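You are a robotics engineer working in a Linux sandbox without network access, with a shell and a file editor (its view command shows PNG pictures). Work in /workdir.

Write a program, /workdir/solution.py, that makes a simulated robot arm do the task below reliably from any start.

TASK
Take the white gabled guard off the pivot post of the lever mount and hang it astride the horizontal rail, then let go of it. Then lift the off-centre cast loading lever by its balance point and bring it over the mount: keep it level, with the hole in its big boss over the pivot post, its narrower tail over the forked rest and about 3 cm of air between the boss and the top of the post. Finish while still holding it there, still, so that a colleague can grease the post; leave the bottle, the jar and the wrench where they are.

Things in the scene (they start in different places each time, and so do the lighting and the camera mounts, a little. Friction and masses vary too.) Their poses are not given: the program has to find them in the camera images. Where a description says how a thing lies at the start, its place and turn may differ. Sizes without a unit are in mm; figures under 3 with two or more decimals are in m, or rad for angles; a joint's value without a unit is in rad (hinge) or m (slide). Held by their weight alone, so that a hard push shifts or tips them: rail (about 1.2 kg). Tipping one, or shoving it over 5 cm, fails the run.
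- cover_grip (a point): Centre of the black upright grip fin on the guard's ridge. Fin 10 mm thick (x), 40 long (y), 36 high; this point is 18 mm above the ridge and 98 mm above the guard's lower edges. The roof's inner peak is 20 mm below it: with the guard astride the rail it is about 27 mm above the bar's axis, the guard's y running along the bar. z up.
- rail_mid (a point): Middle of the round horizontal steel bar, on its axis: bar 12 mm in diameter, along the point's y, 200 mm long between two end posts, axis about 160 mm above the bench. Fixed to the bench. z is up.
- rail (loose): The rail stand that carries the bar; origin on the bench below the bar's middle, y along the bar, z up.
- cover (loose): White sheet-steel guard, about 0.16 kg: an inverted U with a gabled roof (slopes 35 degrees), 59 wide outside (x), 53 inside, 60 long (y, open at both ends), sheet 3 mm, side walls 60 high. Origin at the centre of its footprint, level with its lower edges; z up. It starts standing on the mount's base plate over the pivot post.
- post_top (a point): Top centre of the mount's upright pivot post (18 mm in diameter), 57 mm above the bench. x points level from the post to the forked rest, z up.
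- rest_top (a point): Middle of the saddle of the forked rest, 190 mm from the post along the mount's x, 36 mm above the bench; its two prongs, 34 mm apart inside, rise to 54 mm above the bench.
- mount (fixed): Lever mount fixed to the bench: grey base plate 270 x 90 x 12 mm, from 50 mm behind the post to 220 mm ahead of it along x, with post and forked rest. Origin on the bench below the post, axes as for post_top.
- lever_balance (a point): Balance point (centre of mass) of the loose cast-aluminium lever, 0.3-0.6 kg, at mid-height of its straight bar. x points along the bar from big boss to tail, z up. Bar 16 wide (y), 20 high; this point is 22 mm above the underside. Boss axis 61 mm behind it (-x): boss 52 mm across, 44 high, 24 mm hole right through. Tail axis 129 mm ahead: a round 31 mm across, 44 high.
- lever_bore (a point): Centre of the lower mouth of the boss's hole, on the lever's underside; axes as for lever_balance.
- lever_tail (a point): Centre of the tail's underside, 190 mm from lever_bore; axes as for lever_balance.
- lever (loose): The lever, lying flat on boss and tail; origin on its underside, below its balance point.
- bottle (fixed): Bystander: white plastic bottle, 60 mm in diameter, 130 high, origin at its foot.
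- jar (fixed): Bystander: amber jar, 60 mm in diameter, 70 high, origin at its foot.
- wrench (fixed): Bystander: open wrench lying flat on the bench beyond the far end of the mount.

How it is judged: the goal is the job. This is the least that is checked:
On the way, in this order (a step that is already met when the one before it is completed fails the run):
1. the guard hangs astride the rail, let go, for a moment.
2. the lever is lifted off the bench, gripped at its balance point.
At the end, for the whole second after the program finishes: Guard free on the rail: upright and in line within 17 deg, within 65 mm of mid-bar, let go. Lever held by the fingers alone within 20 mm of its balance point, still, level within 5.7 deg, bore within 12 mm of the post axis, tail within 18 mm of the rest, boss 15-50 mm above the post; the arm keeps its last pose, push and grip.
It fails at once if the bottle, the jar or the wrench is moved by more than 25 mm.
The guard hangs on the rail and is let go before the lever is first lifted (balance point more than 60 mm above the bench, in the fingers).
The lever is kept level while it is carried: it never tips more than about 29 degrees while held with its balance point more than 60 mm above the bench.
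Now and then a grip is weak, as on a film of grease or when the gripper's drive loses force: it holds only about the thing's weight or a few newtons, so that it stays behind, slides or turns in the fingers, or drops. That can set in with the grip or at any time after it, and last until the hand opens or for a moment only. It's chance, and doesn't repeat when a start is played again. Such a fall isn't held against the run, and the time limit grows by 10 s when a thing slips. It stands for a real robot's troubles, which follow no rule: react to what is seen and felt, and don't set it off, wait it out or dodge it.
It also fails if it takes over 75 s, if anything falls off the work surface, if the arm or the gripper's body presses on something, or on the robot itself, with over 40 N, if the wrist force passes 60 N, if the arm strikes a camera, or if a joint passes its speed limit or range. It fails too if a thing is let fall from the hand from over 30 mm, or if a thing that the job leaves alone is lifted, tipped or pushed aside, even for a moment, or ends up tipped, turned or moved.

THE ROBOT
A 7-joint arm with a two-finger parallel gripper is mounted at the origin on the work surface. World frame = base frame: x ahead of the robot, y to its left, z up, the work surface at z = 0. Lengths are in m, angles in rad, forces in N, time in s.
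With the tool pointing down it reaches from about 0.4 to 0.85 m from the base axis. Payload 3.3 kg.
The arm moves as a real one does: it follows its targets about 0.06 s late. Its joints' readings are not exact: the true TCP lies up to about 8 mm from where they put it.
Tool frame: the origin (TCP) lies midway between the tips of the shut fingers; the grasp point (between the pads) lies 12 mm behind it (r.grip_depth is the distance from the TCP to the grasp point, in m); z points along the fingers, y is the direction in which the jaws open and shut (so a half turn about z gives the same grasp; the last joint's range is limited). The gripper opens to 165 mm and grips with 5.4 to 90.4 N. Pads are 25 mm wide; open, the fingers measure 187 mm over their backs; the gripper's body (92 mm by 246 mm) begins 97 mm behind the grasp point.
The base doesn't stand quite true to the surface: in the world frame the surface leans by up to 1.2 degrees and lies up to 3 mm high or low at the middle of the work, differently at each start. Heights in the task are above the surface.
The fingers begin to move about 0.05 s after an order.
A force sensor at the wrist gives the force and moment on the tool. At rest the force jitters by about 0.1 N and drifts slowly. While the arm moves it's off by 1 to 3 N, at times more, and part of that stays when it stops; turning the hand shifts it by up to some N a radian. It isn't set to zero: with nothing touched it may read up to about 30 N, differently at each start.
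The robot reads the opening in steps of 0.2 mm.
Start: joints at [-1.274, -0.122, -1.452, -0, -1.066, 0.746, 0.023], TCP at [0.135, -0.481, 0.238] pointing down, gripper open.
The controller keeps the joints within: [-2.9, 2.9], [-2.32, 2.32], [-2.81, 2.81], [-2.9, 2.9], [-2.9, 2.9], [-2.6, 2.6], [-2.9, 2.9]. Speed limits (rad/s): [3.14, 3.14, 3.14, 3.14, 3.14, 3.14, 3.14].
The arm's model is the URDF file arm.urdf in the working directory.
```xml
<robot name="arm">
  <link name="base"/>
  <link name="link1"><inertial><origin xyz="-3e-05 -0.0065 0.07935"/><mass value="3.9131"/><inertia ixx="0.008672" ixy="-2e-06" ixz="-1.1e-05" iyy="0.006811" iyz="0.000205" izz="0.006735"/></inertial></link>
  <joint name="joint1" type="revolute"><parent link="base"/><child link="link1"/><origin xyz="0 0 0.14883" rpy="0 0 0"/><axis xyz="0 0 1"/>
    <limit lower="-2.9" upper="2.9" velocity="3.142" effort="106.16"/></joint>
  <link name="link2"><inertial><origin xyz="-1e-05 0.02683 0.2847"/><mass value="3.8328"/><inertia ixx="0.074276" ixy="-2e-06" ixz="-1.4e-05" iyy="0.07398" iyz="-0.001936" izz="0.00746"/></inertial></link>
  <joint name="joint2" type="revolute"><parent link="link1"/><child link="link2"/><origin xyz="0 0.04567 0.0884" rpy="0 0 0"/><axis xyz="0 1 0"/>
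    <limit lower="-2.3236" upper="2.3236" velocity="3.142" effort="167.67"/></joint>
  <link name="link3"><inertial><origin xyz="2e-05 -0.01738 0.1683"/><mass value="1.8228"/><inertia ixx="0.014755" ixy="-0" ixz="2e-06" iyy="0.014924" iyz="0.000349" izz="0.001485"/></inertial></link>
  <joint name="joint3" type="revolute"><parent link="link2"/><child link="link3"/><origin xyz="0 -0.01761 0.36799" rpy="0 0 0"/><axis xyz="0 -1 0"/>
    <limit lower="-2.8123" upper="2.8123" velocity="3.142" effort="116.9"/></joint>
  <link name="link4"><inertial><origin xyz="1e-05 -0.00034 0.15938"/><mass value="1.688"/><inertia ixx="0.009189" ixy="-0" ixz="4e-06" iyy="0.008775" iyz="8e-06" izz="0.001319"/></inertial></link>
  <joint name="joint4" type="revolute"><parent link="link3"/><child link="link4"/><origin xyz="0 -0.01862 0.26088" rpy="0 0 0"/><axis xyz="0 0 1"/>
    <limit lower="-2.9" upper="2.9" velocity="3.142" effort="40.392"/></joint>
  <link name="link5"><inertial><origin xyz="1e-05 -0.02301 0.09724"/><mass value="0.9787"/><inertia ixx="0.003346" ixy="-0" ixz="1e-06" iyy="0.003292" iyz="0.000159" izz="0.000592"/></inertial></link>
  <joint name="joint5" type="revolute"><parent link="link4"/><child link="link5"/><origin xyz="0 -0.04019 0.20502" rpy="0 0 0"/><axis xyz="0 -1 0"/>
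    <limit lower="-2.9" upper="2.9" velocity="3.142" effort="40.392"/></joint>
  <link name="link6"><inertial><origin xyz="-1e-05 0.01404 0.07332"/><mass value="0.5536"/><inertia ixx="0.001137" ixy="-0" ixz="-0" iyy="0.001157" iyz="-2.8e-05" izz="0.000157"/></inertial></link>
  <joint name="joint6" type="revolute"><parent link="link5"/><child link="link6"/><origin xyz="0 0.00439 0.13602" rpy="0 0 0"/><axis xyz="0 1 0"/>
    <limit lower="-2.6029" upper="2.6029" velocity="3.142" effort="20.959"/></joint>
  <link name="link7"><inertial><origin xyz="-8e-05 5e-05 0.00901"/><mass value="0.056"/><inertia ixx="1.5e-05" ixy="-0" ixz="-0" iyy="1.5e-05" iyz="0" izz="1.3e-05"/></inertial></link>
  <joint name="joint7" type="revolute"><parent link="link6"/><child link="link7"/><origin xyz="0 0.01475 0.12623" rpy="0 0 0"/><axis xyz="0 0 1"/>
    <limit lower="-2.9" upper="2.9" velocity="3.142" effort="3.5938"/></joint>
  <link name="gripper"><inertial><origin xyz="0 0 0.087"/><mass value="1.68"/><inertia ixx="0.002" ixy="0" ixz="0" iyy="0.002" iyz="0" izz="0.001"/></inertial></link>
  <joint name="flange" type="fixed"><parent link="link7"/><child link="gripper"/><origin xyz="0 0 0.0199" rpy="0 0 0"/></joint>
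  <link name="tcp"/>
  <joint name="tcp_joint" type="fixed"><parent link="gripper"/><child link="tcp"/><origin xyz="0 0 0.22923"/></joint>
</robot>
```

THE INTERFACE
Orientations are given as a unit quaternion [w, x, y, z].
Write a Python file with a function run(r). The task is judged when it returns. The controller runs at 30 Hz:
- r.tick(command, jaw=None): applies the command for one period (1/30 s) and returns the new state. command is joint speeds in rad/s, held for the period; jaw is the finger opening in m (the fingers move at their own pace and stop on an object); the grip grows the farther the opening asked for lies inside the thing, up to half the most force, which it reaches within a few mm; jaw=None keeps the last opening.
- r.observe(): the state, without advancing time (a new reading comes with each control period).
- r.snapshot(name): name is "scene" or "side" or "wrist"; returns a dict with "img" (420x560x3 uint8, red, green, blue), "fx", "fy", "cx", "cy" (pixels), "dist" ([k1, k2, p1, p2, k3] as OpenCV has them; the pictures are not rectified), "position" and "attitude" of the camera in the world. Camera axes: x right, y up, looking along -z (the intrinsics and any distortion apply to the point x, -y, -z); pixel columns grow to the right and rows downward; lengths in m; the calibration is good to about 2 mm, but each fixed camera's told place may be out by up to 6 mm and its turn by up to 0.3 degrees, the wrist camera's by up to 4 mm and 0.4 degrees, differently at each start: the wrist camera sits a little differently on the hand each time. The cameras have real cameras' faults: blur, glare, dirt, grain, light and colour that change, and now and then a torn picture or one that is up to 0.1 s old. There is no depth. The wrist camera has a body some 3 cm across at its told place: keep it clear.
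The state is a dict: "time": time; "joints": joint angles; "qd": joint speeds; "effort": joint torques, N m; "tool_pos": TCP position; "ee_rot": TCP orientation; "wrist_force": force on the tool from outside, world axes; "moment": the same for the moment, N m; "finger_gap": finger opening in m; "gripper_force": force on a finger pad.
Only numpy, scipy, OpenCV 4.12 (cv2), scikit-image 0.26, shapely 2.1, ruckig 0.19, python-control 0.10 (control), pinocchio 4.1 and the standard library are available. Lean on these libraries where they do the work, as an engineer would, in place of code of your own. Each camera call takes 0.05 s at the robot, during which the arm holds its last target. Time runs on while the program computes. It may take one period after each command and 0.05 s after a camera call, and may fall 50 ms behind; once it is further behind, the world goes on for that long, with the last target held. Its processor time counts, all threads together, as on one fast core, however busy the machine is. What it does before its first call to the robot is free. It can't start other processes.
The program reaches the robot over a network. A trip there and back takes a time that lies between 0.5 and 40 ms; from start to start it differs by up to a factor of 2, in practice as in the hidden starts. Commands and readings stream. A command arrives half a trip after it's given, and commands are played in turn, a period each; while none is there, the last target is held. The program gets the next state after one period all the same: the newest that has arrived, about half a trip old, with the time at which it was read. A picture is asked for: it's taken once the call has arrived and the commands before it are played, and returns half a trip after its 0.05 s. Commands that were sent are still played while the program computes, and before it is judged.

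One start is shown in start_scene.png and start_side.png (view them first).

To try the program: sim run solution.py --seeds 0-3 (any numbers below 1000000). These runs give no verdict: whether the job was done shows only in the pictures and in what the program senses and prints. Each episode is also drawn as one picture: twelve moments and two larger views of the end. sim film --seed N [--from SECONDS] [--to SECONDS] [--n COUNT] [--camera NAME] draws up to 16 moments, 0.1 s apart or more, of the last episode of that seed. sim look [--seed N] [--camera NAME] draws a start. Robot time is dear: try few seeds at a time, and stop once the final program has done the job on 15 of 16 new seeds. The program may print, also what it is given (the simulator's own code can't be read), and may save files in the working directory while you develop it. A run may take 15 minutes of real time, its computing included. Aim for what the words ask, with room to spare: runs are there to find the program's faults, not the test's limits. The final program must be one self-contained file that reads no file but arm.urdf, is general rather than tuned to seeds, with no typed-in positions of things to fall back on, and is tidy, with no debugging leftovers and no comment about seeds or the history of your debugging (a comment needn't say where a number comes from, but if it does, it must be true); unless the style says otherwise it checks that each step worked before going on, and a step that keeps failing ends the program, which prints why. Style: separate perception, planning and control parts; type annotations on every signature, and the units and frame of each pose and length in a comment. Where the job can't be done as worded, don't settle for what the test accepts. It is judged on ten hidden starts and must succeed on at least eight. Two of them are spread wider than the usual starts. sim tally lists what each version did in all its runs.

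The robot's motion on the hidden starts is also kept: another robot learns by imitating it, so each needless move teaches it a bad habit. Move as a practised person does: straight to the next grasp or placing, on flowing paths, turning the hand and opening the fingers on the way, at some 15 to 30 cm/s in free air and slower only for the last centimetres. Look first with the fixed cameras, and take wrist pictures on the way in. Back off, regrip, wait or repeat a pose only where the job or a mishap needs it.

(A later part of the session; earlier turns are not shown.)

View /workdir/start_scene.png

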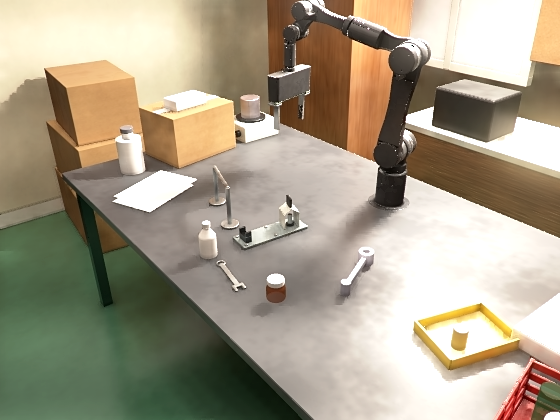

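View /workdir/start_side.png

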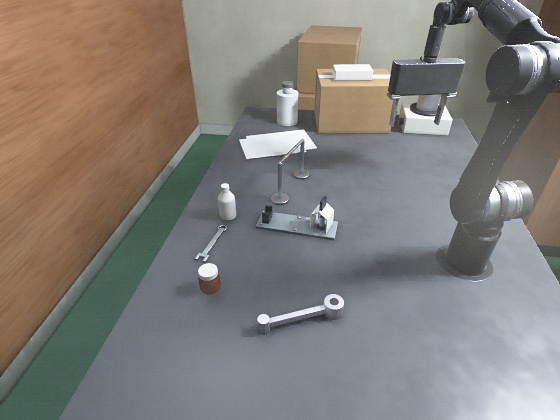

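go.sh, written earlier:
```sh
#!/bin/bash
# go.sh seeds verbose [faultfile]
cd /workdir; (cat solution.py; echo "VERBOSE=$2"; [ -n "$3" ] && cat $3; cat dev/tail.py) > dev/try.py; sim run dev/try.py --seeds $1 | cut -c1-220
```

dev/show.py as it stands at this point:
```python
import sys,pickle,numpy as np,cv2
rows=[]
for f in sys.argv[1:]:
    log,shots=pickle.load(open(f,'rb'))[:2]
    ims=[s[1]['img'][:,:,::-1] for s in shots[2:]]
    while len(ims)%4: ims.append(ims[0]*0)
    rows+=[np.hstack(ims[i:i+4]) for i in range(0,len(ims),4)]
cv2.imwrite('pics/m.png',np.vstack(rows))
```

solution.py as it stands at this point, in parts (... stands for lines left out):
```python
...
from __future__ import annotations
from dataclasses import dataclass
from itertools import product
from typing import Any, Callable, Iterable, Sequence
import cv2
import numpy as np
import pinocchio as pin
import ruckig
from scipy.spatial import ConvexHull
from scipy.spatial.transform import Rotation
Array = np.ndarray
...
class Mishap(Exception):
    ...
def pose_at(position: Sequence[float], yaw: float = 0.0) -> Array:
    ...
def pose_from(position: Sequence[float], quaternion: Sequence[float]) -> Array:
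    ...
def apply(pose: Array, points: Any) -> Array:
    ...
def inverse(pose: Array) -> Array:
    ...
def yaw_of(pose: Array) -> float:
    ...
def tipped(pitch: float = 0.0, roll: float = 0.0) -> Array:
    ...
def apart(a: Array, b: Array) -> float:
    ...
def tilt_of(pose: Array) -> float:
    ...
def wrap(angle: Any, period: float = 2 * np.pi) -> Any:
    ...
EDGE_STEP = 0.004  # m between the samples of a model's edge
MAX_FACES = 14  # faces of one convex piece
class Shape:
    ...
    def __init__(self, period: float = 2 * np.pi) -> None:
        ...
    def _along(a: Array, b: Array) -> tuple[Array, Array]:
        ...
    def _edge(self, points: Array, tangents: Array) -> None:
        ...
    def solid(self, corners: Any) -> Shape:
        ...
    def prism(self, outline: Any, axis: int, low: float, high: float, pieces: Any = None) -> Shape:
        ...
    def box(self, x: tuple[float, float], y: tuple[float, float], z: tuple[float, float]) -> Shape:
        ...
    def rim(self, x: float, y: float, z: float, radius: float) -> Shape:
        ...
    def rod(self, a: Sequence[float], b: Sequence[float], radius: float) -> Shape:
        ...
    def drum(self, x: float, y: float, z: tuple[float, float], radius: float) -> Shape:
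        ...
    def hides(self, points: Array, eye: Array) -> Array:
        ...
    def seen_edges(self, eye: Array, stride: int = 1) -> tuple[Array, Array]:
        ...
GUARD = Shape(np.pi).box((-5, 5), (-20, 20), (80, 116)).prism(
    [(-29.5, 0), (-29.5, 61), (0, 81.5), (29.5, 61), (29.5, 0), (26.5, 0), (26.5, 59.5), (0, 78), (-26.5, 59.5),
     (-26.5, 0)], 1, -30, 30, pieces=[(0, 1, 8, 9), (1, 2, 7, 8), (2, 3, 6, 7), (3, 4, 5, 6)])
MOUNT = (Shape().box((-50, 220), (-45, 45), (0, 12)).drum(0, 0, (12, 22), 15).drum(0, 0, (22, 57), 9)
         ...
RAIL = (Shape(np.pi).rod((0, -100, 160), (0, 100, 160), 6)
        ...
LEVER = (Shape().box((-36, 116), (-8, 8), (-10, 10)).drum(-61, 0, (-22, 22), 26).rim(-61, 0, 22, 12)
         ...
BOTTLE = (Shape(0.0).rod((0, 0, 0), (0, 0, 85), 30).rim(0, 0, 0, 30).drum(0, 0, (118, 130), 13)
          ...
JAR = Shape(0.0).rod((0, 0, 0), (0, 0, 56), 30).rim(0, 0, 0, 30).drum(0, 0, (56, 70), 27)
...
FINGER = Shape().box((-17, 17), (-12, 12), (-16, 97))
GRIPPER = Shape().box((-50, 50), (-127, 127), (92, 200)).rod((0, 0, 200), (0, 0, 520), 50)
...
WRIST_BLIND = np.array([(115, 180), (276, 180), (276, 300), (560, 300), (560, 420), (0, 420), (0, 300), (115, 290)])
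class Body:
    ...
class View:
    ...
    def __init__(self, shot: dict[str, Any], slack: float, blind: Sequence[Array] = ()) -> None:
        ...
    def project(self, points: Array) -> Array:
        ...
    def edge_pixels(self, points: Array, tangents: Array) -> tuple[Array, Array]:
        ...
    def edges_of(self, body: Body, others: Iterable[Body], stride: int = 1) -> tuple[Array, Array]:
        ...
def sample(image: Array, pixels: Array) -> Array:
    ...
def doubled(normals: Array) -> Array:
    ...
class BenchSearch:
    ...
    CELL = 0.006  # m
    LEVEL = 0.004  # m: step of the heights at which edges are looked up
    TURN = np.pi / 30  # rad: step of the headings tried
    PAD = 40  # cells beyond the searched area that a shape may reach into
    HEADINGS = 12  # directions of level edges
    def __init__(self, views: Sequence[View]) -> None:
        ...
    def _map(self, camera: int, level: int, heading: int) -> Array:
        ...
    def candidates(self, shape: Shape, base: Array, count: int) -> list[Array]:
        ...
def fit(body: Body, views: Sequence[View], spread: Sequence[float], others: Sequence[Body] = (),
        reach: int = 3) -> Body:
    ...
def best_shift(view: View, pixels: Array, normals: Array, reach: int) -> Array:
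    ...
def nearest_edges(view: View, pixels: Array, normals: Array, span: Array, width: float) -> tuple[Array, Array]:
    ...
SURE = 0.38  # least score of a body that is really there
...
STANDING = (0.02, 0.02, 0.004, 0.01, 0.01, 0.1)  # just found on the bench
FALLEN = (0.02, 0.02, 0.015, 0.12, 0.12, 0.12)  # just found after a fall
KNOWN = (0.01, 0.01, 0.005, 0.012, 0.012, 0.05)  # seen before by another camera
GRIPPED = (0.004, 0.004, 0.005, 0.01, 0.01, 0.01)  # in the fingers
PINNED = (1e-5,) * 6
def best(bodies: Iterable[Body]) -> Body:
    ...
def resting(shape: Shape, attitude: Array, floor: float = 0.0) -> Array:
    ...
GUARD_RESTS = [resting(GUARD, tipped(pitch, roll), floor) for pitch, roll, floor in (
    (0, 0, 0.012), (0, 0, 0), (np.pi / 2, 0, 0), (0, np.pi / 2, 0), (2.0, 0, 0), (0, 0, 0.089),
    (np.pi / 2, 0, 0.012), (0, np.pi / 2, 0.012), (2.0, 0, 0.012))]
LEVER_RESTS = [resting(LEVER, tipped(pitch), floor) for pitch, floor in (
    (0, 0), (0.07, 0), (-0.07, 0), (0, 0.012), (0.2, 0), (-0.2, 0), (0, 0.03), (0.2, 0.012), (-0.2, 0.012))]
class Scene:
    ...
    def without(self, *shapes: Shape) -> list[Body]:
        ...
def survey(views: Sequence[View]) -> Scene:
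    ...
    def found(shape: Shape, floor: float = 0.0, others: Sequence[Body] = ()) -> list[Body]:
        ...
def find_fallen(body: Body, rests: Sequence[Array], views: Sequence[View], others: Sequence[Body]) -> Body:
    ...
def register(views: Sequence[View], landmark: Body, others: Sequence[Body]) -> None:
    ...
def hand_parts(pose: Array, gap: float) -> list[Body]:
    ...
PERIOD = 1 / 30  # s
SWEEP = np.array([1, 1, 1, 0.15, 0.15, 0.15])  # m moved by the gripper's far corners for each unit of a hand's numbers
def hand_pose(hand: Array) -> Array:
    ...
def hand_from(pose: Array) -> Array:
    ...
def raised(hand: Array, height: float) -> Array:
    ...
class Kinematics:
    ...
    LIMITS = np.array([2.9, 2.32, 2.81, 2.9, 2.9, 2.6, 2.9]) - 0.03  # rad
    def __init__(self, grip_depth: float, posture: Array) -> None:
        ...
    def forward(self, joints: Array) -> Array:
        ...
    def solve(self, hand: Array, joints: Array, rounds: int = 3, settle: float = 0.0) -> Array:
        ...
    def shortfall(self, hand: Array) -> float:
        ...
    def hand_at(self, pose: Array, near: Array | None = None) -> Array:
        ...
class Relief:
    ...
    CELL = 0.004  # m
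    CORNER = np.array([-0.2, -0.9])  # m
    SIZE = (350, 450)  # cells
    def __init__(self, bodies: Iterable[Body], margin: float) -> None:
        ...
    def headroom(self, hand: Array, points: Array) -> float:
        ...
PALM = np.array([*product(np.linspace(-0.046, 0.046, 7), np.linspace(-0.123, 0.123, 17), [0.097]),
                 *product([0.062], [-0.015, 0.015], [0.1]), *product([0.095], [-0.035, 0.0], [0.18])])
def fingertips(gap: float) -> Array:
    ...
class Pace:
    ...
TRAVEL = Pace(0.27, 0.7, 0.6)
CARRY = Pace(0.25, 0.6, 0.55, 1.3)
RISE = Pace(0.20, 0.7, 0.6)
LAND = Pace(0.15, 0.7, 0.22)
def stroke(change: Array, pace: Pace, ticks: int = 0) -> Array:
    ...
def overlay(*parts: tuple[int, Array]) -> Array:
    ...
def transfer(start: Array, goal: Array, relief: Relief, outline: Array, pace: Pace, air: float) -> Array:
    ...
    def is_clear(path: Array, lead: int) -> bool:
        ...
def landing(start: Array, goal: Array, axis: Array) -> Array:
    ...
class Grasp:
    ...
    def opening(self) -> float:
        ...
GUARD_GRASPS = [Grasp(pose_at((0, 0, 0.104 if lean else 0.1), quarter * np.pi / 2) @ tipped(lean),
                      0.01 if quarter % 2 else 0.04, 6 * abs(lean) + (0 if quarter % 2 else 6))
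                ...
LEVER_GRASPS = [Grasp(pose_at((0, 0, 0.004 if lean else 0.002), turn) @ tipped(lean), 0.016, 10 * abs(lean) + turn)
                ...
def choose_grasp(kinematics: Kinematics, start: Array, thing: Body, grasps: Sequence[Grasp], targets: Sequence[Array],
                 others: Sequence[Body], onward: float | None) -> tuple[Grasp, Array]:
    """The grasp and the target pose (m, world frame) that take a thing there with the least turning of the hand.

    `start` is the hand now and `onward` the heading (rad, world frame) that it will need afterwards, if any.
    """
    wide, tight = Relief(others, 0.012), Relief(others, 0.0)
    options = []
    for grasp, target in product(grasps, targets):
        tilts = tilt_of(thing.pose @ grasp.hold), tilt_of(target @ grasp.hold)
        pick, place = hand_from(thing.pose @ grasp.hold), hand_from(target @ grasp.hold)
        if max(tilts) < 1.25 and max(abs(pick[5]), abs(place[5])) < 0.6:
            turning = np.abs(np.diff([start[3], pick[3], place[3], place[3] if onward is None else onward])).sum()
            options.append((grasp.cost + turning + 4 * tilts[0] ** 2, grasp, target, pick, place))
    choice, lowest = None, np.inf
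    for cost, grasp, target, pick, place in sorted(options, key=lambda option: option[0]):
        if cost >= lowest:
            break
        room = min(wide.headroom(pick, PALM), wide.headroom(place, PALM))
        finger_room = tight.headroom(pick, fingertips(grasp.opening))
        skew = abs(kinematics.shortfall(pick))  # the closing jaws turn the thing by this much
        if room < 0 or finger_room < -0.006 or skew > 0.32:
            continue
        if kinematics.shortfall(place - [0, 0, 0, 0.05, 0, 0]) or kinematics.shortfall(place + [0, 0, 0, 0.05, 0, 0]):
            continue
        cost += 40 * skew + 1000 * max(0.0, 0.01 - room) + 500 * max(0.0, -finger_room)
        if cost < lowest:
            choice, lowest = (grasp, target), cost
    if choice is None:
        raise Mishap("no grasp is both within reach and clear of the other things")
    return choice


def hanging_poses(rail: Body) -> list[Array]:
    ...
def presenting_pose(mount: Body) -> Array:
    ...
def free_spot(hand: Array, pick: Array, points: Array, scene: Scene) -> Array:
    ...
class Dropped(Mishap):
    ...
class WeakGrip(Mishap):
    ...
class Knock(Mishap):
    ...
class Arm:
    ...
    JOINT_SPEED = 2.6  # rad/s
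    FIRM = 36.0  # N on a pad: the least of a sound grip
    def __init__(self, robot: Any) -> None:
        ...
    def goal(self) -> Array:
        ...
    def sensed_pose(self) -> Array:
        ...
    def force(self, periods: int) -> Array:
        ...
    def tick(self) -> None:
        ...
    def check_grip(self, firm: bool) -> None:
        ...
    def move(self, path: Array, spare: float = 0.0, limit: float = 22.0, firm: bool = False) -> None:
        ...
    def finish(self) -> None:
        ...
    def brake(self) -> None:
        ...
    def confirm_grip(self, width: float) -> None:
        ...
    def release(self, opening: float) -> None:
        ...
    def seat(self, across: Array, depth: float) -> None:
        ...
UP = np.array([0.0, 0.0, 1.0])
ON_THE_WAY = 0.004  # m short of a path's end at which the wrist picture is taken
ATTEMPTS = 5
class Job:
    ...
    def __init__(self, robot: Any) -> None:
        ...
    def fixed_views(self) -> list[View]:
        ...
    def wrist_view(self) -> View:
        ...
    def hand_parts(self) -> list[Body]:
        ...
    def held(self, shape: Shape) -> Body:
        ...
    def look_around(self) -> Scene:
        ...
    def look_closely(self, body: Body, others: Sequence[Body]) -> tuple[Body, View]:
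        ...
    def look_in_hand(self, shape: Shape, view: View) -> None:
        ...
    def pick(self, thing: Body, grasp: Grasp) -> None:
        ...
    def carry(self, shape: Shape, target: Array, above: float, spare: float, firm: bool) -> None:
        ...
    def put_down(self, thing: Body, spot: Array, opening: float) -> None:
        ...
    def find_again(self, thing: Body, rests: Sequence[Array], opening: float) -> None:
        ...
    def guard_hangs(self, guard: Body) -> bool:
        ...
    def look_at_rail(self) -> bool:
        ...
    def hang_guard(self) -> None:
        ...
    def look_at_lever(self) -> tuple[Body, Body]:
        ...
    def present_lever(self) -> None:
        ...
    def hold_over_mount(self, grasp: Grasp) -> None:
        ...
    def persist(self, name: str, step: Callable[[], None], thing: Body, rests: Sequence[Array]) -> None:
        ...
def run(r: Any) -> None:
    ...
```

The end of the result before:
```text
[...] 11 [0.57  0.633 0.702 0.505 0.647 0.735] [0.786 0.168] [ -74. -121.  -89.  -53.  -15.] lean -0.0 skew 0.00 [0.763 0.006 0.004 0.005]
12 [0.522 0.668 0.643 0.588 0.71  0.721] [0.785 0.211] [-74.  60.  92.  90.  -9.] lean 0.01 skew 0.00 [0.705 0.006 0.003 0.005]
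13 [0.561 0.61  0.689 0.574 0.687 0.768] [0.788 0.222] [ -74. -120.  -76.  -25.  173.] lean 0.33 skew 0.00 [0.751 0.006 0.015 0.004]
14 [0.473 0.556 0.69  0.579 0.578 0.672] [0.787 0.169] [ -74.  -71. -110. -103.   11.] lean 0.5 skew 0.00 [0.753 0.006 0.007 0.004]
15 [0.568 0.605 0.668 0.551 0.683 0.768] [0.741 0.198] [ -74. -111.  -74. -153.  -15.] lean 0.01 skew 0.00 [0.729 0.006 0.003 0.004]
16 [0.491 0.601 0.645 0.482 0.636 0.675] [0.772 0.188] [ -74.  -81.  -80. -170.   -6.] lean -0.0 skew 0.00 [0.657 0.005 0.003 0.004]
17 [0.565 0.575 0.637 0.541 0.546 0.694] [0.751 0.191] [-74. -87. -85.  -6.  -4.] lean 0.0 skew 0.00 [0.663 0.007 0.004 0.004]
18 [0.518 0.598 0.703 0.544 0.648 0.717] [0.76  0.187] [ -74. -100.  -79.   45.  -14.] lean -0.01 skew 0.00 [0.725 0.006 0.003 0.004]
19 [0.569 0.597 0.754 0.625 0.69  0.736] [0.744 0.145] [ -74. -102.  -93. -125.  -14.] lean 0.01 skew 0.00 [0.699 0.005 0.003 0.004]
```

```bash
cd /workdir; python3 - <<'E'
s=open('solution.py').read()
s=s.replace('''            turning = np.abs(np.diff([start[3], pick[3], place[3], place[3] if onward is None else onward])).sum()
''','''            turns = np.abs(np.diff([start[3], pick[3], place[3], place[3] if onward is None else onward]))
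            turning = turns @ (1.0, 1.5, 1.0)  # better to turn while the hand is empty
''').replace("cost += 40 * skew","cost += 20 * skew")
open('solution.py','w').write(s)
E
dev/go.sh 12-15 1
```

```text
seed 12: ran (19.25 s, 0.93 s of it while the program computed)
  peaks (forces smoothed over 0.04 s; joint_speed as a share of its limit): {'wrist_N': 6.19, 'joint_speed': 0.54}
  printed:
    Holding the lever 33 mm above the post: bore 3.6 mm and tail 3.5 mm off, 0.8 deg from level.
        3.6 GUARD wrist            0.71 [2.1 8.4 1.5] [-0.0  0.1  2.3] tilt 0.4
        7.4 RAIL  wrist            0.81 [ 0.2 -5.5  3.8] [0.5 0.0 0.5] tilt 0.2
        7.4 GUARD wrist            0.72 [1.6 1.0 1.2] [-0.2  0.1 -0.1] tilt 0.4
        9.7 GUARD scene+side       0.57 [-0.4 -5.0 -3.8] [-0.2 -0.0  0.1] tilt 0.4
        9.7 GUARD scene+side       0.47 [11.8 -0.2 -8.2] [ 0.2 -6.5  1.2] tilt 8.1
        9.7 GUARD scene+side       0.42 [-10.4  -3.2  -3.3] [ 0.5  4.8 -2.6] tilt 9.3
       13.5 LEVER wrist            0.59 [-3.7  9.7  0.9] [ 0.4 -0.1 -0.6] tilt 0.5
       16.9 MOUNT wrist            0.71 [-3.8 -1.5  5.8] [-0.2 -0.1 -0.9] tilt 0.6
       16.9 LEVER wrist            0.52 [ 0.7 -2.4 -0.4] [0.1 0.0 0.3] tilt 0.4
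       17.5 MOUNT wrist            0.73 [0.4 0.2 0.1] [-0.1  0.1 -0.0] tilt 0.5
       17.5 LEVER wrist+scene+side 0.52 [ 1.4  1.4 -0.1] [ 0.6 -0.7  0.3] tilt 1.2
    data/r_721055042.pkl
seed 13: ran (19.65 s, 0.98 s of it while the program computed)
  peaks (forces smoothed over 0.04 s; joint_speed as a share of its limit): {'wrist_N': 9.01, 'joint_speed': 0.42}
  printed:
    Holding the lever 37 mm above the post: bore 2.2 mm and tail 2.0 mm off, 0.6 deg from level.
        4.0 GUARD wrist            0.56 [ 2.7 10.2  0.1] [-0.1  0.2 -0.2] tilt 0.1
        7.3 RAIL  wrist            0.79 [ 0.6 -2.2  3.4] [-0.8 -0.2  1.2] tilt 0.4
        7.3 GUARD wrist            0.43 [ 3.5 -8.4  3.6] [ 0.2  0.1 -0.3] tilt 0.6
        9.2 GUARD scene+side       0.61 [ 3.1 -2.9 -4.2] [ 0.5 -1.7  0.4] tilt 1.1
        9.2 GUARD scene+side       0.47 [ 7.1 -5.5 -3.9] [-0.9 -4.0  2.7] tilt 11.0
        9.2 GUARD scene+side       0.44 [-5.8 -2.2 -0.8] [1.6 2.7 1.1] tilt 11.1
       12.5 LEVER wrist            0.63 [ 2.8  8.6 -2.2] [-0.1 -0.2 -0.2] tilt 0.4
       17.2 MOUNT wrist            0.70 [ 4.8 -3.9  2.9] [-0.0 -0.3 -0.2] tilt 0.2
       17.2 LEVER wrist            0.63 [ 1.9  1.9 -1.7] [-0.2 -0.2 -0.0] tilt 0.4
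       17.9 MOUNT wrist            0.78 [0.2 0.1 0.7] [ 0.0 -0.6 -0.1] tilt 0.6
       17.9 LEVER wrist+scene+side 0.54 [-1.6  0.7  5.3] [-0.4 -0.8 -0.5] tilt 1.2
    data/r_256244520.pkl
seed 14: ran (18.12 s, 0.78 s of it while the program computed)
  peaks (forces smoothed over 0.04 s; joint_speed as a share of its limit): {'wrist_N': 5.47, 'joint_speed': 0.33}
  printed:
    Holding the lever 29 mm above the post: bore 1.0 mm and tail 0.9 mm off, 0.9 deg from level.
        3.7 GUARD wrist            0.38 [-8.5  5.7  0.2] [-0.0  0.3  0.8] tilt 0.3
        4.1 GUARD wrist            0.48 [-7.0 -3.7  2.6] [ 0.1 -0.2  1.1] tilt 0.5
        7.4 RAIL  wrist            0.82 [-0.3  1.1  0.7] [ 0.3 -0.1  0.4] tilt 0.4
        7.4 GUARD wrist            0.69 [-1.5 -1.3 -0.0] [-0.0  0.0  0.1] tilt 0.4
        9.0 GUARD scene+side       0.58 [-5.3  1.6 -8.9] [-0.2  2.3 -0.3] tilt 2.2
        9.0 GUARD scene+side       0.49 [11.5  2.9 -5.2] [-1.0 -7.8  0.0] tilt 6.5
        9.0 GUARD scene+side       0.37 [-14.0  -1.6 -10.7] [-0.8  6.0  1.7] tilt 8.6
       12.2 LEVER wrist            0.60 [-0.5 -4.5  4.2] [ 0.5  0.0 -0.2] tilt 0.7
       15.6 MOUNT wrist            0.74 [-9.4 -6.7  4.8] [ 0.1  0.1 -0.3] tilt 0.4
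       15.6 LEVER wrist            0.44 [ 0.3 -3.5  2.4] [ 0.1 -0.0 -0.4] tilt 0.7
       16.4 MOUNT wrist            0.78 [-0.3 -0.2  0.1] [-0.0 -0.1  0.1] tilt 0.4
       16.4 LEVER wrist+scene+side 0.53 [-2.6  2.6 -4.8] [0.7 0.2 0.3] tilt 0.6
    data/r_62380031.pkl
seed 15: ran (22.05 s, 6.0 s of it while the program computed)
  peaks (forces smoothed over 0.04 s; joint_speed as a share of its limit): {'wrist_N': 5.65, 'joint_speed': 0.34}
  printed:
    12.5 s, lever, try 1: the wrist camera does not show what it should
    14.7 s, lever, try 2: the wrist camera does not show what it should
    16.7 s, lever, try 3: the wrist camera does not show what it should
    18.6 s, lever, try 4: the wrist camera does not show what it should
    20.4 s, lever, try 5: the wrist camera does not show what it should
    Stopped: 5 tries with the lever have failed.
        4.0 GUARD wrist            0.37 [ 8.6 13.5 -0.5] [ 0.0 -0.2 -0.6] tilt 0.0
        4.3 GUARD wrist            0.54 [-10.2   6.2   1.6] [0.0 0.1 0.3] tilt 0.3
        7.5 RAIL  wrist            0.85 [ 8.4 -2.1  6.3] [ 0.7 -0.7 -0.5] tilt 1.3
        7.5 GUARD wrist            0.38 [-0.6  1.3  0.0] [-0.0 -0.1 -0.3] tilt 0.6
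        9.1 GUARD scene+side       0.43 [ 9.8 -2.9 -2.3] [ 0.3 -2.8  1.8] tilt 2.7
        9.1 GUARD scene+side       0.32 [-0.8 -9.4  6.7] [-0.4 -1.4  0.1] tilt 13.1
        9.1 GUARD scene+side       0.62 [-4.4 -2.0 -5.7] [0.6 2.6 1.1] tilt 11.6
       12.2 LEVER wrist            0.18 [ 4.4  5.8 -0.1] [-0.0  0.0 -0.2] tilt 0.4
       12.6 LEVER wrist            0.19 [ 4.2  6.1 -1.1] [ 0.0  0.0 -0.1] tilt 0.5
       12.7 LEVER wrist            0.19 [ 4.6  6.6 -1.2] [ 0.0  0.0 -0.4] tilt 0.5
       12.8 LEVER scene+side       0.53 [ 1.9  2.0 -3.6] [0.1 0.3 0.5] tilt 0.7
       14.4 LEVER wrist            0.20 [ 8.3  4.5 -1.2] [ 0.0  0.0 -0.8] tilt 1.7
       14.8 LEVER wrist            0.21 [ 6.5  5.2 -2.0] [ 0.0  0.0 -0.9] tilt 1.7
       14.8 LEVER wrist            0.21 [ 6.7  5.2 -2.2] [ 0.0  0.0 -0.9] tilt 1.7
       15.0 LEVER scene+side       0.52 [ 2.1  1.9 -1.8] [-0.0 -0.0  0.1] tilt 1.6
       16.4 LEVER wrist            0.22 [ 5.2  5.3 -1.3] [ 0.0  0.0 -1.1] tilt 1.5
       16.8 LEVER wrist            0.21 [ 6.4  5.2 -2.0] [ 0.0  0.0 -0.9] tilt 1.5
       16.8 LEVER wrist            0.21 [ 6.3  5.3 -2.0] [ 0.0  0.0 -1.0] tilt 1.5
       17.0 LEVER scene+side       0.52 [ 2.0  2.0 -1.8] [ 0.0 -0.1 -0.1] tilt 1.4
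       18.5 LEVER wrist            0.21 [ 5.6  5.5 -1.4] [ 0.0  0.0 -1.0] tilt 1.5
       18.7 LEVER wrist            0.21 [ 6.0  5.2 -1.3] [ 0.0  0.0 -0.9] tilt 1.4
       18.8 LEVER wrist            0.20 [ 7.2  5.1 -1.7] [-0.0  0.0 -0.8] tilt 1.4
       18.9 LEVER scene+side       0.52 [ 2.2  2.1 -1.8] [ 0.0 -0.0 -0.0] tilt 1.4
       20.2 LEVER wrist            0.20 [ 8.3  4.5 -2.1] [ 0.0  0.0 -0.4] tilt 1.5
       20.4 LEVER wrist            0.19 [ 7.3  4.5 -1.8] [-0.0  0.0 -0.5] tilt 1.5
       20.5 LEVER wrist            0.19 [ 7.8  4.5 -1.9] [-0.0  0.0 -0.5] tilt 1.5
    data/r_992978599.pkl
seed 12 drawn, picture: /workdir/pics/film_27_12.png
seed 13 drawn, picture: /workdir/pics/film_27_13.png
seed 14 drawn, picture: /workdir/pics/film_27_14.png
seed 15 drawn, picture: /workdir/pics/film_27_15.png
4 run
```

```bash
cd /workdir; cat > dev/ov.py <<'E'
import sys,pickle,numpy as np,cv2;sys.path[:0]=['.','dev']
import solution as P,viz
def tile(shots,fits,i,k=1.6):
    n,s=shots[i][:2]
    v=P.View(s,1,[P.WRIST_BLIND] if n=='wrist' else []);v.img=s['img'];B={}
    for f in fits:
        for j,c in f[1]:
            if j==i and f[5][0]>1e-4 and (f[0] not in B or f[4]>B[f[0]].score): B[f[0]]=P.Body(getattr(P,f[0]),f[3],f[4]);v.centre=c
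    if n=='wrist' or not B: im=viz.draw(P,v,list(B.values()),2.01,(130,380,0,300),gain=False)
    else:
        u=v.project(list(B.values())[0].pose[:3,3]+[0,0,.03]);x,y=np.clip(u,60,[500,360]);im=viz.draw(P,v,list(B.values()),5,(x-50,x+50,y-60,y+60))
    im=cv2.resize(im,(500,600));cv2.putText(im,'%.1f '%shots[i][2]['time']+' '.join('%s %.2f'%(a,b.score) for a,b in B.items()),(5,20),0,.6,(0,255,255),2);return im
ims=[]
for a in sys.argv[1:]:
    f,idx=a.split(':');log,shots,fits=pickle.load(open(f'data/r_{f}.pkl','rb'))
    ims+=[tile(shots,fits,int(i)%len(shots)) for i in idx.split(',')]
while len(ims)%4: ims.append(ims[0]*0)
cv2.imwrite('pics/m.png',np.vstack([np.hstack(ims[i:i+4]) for i in range(0,len(ims),4)]))
E
python3 dev/ov.py 992978599:2,3,4,5,6,7 62380031:2,3,7,8 256244520:2,3
```

View /workdir/pics/m.png

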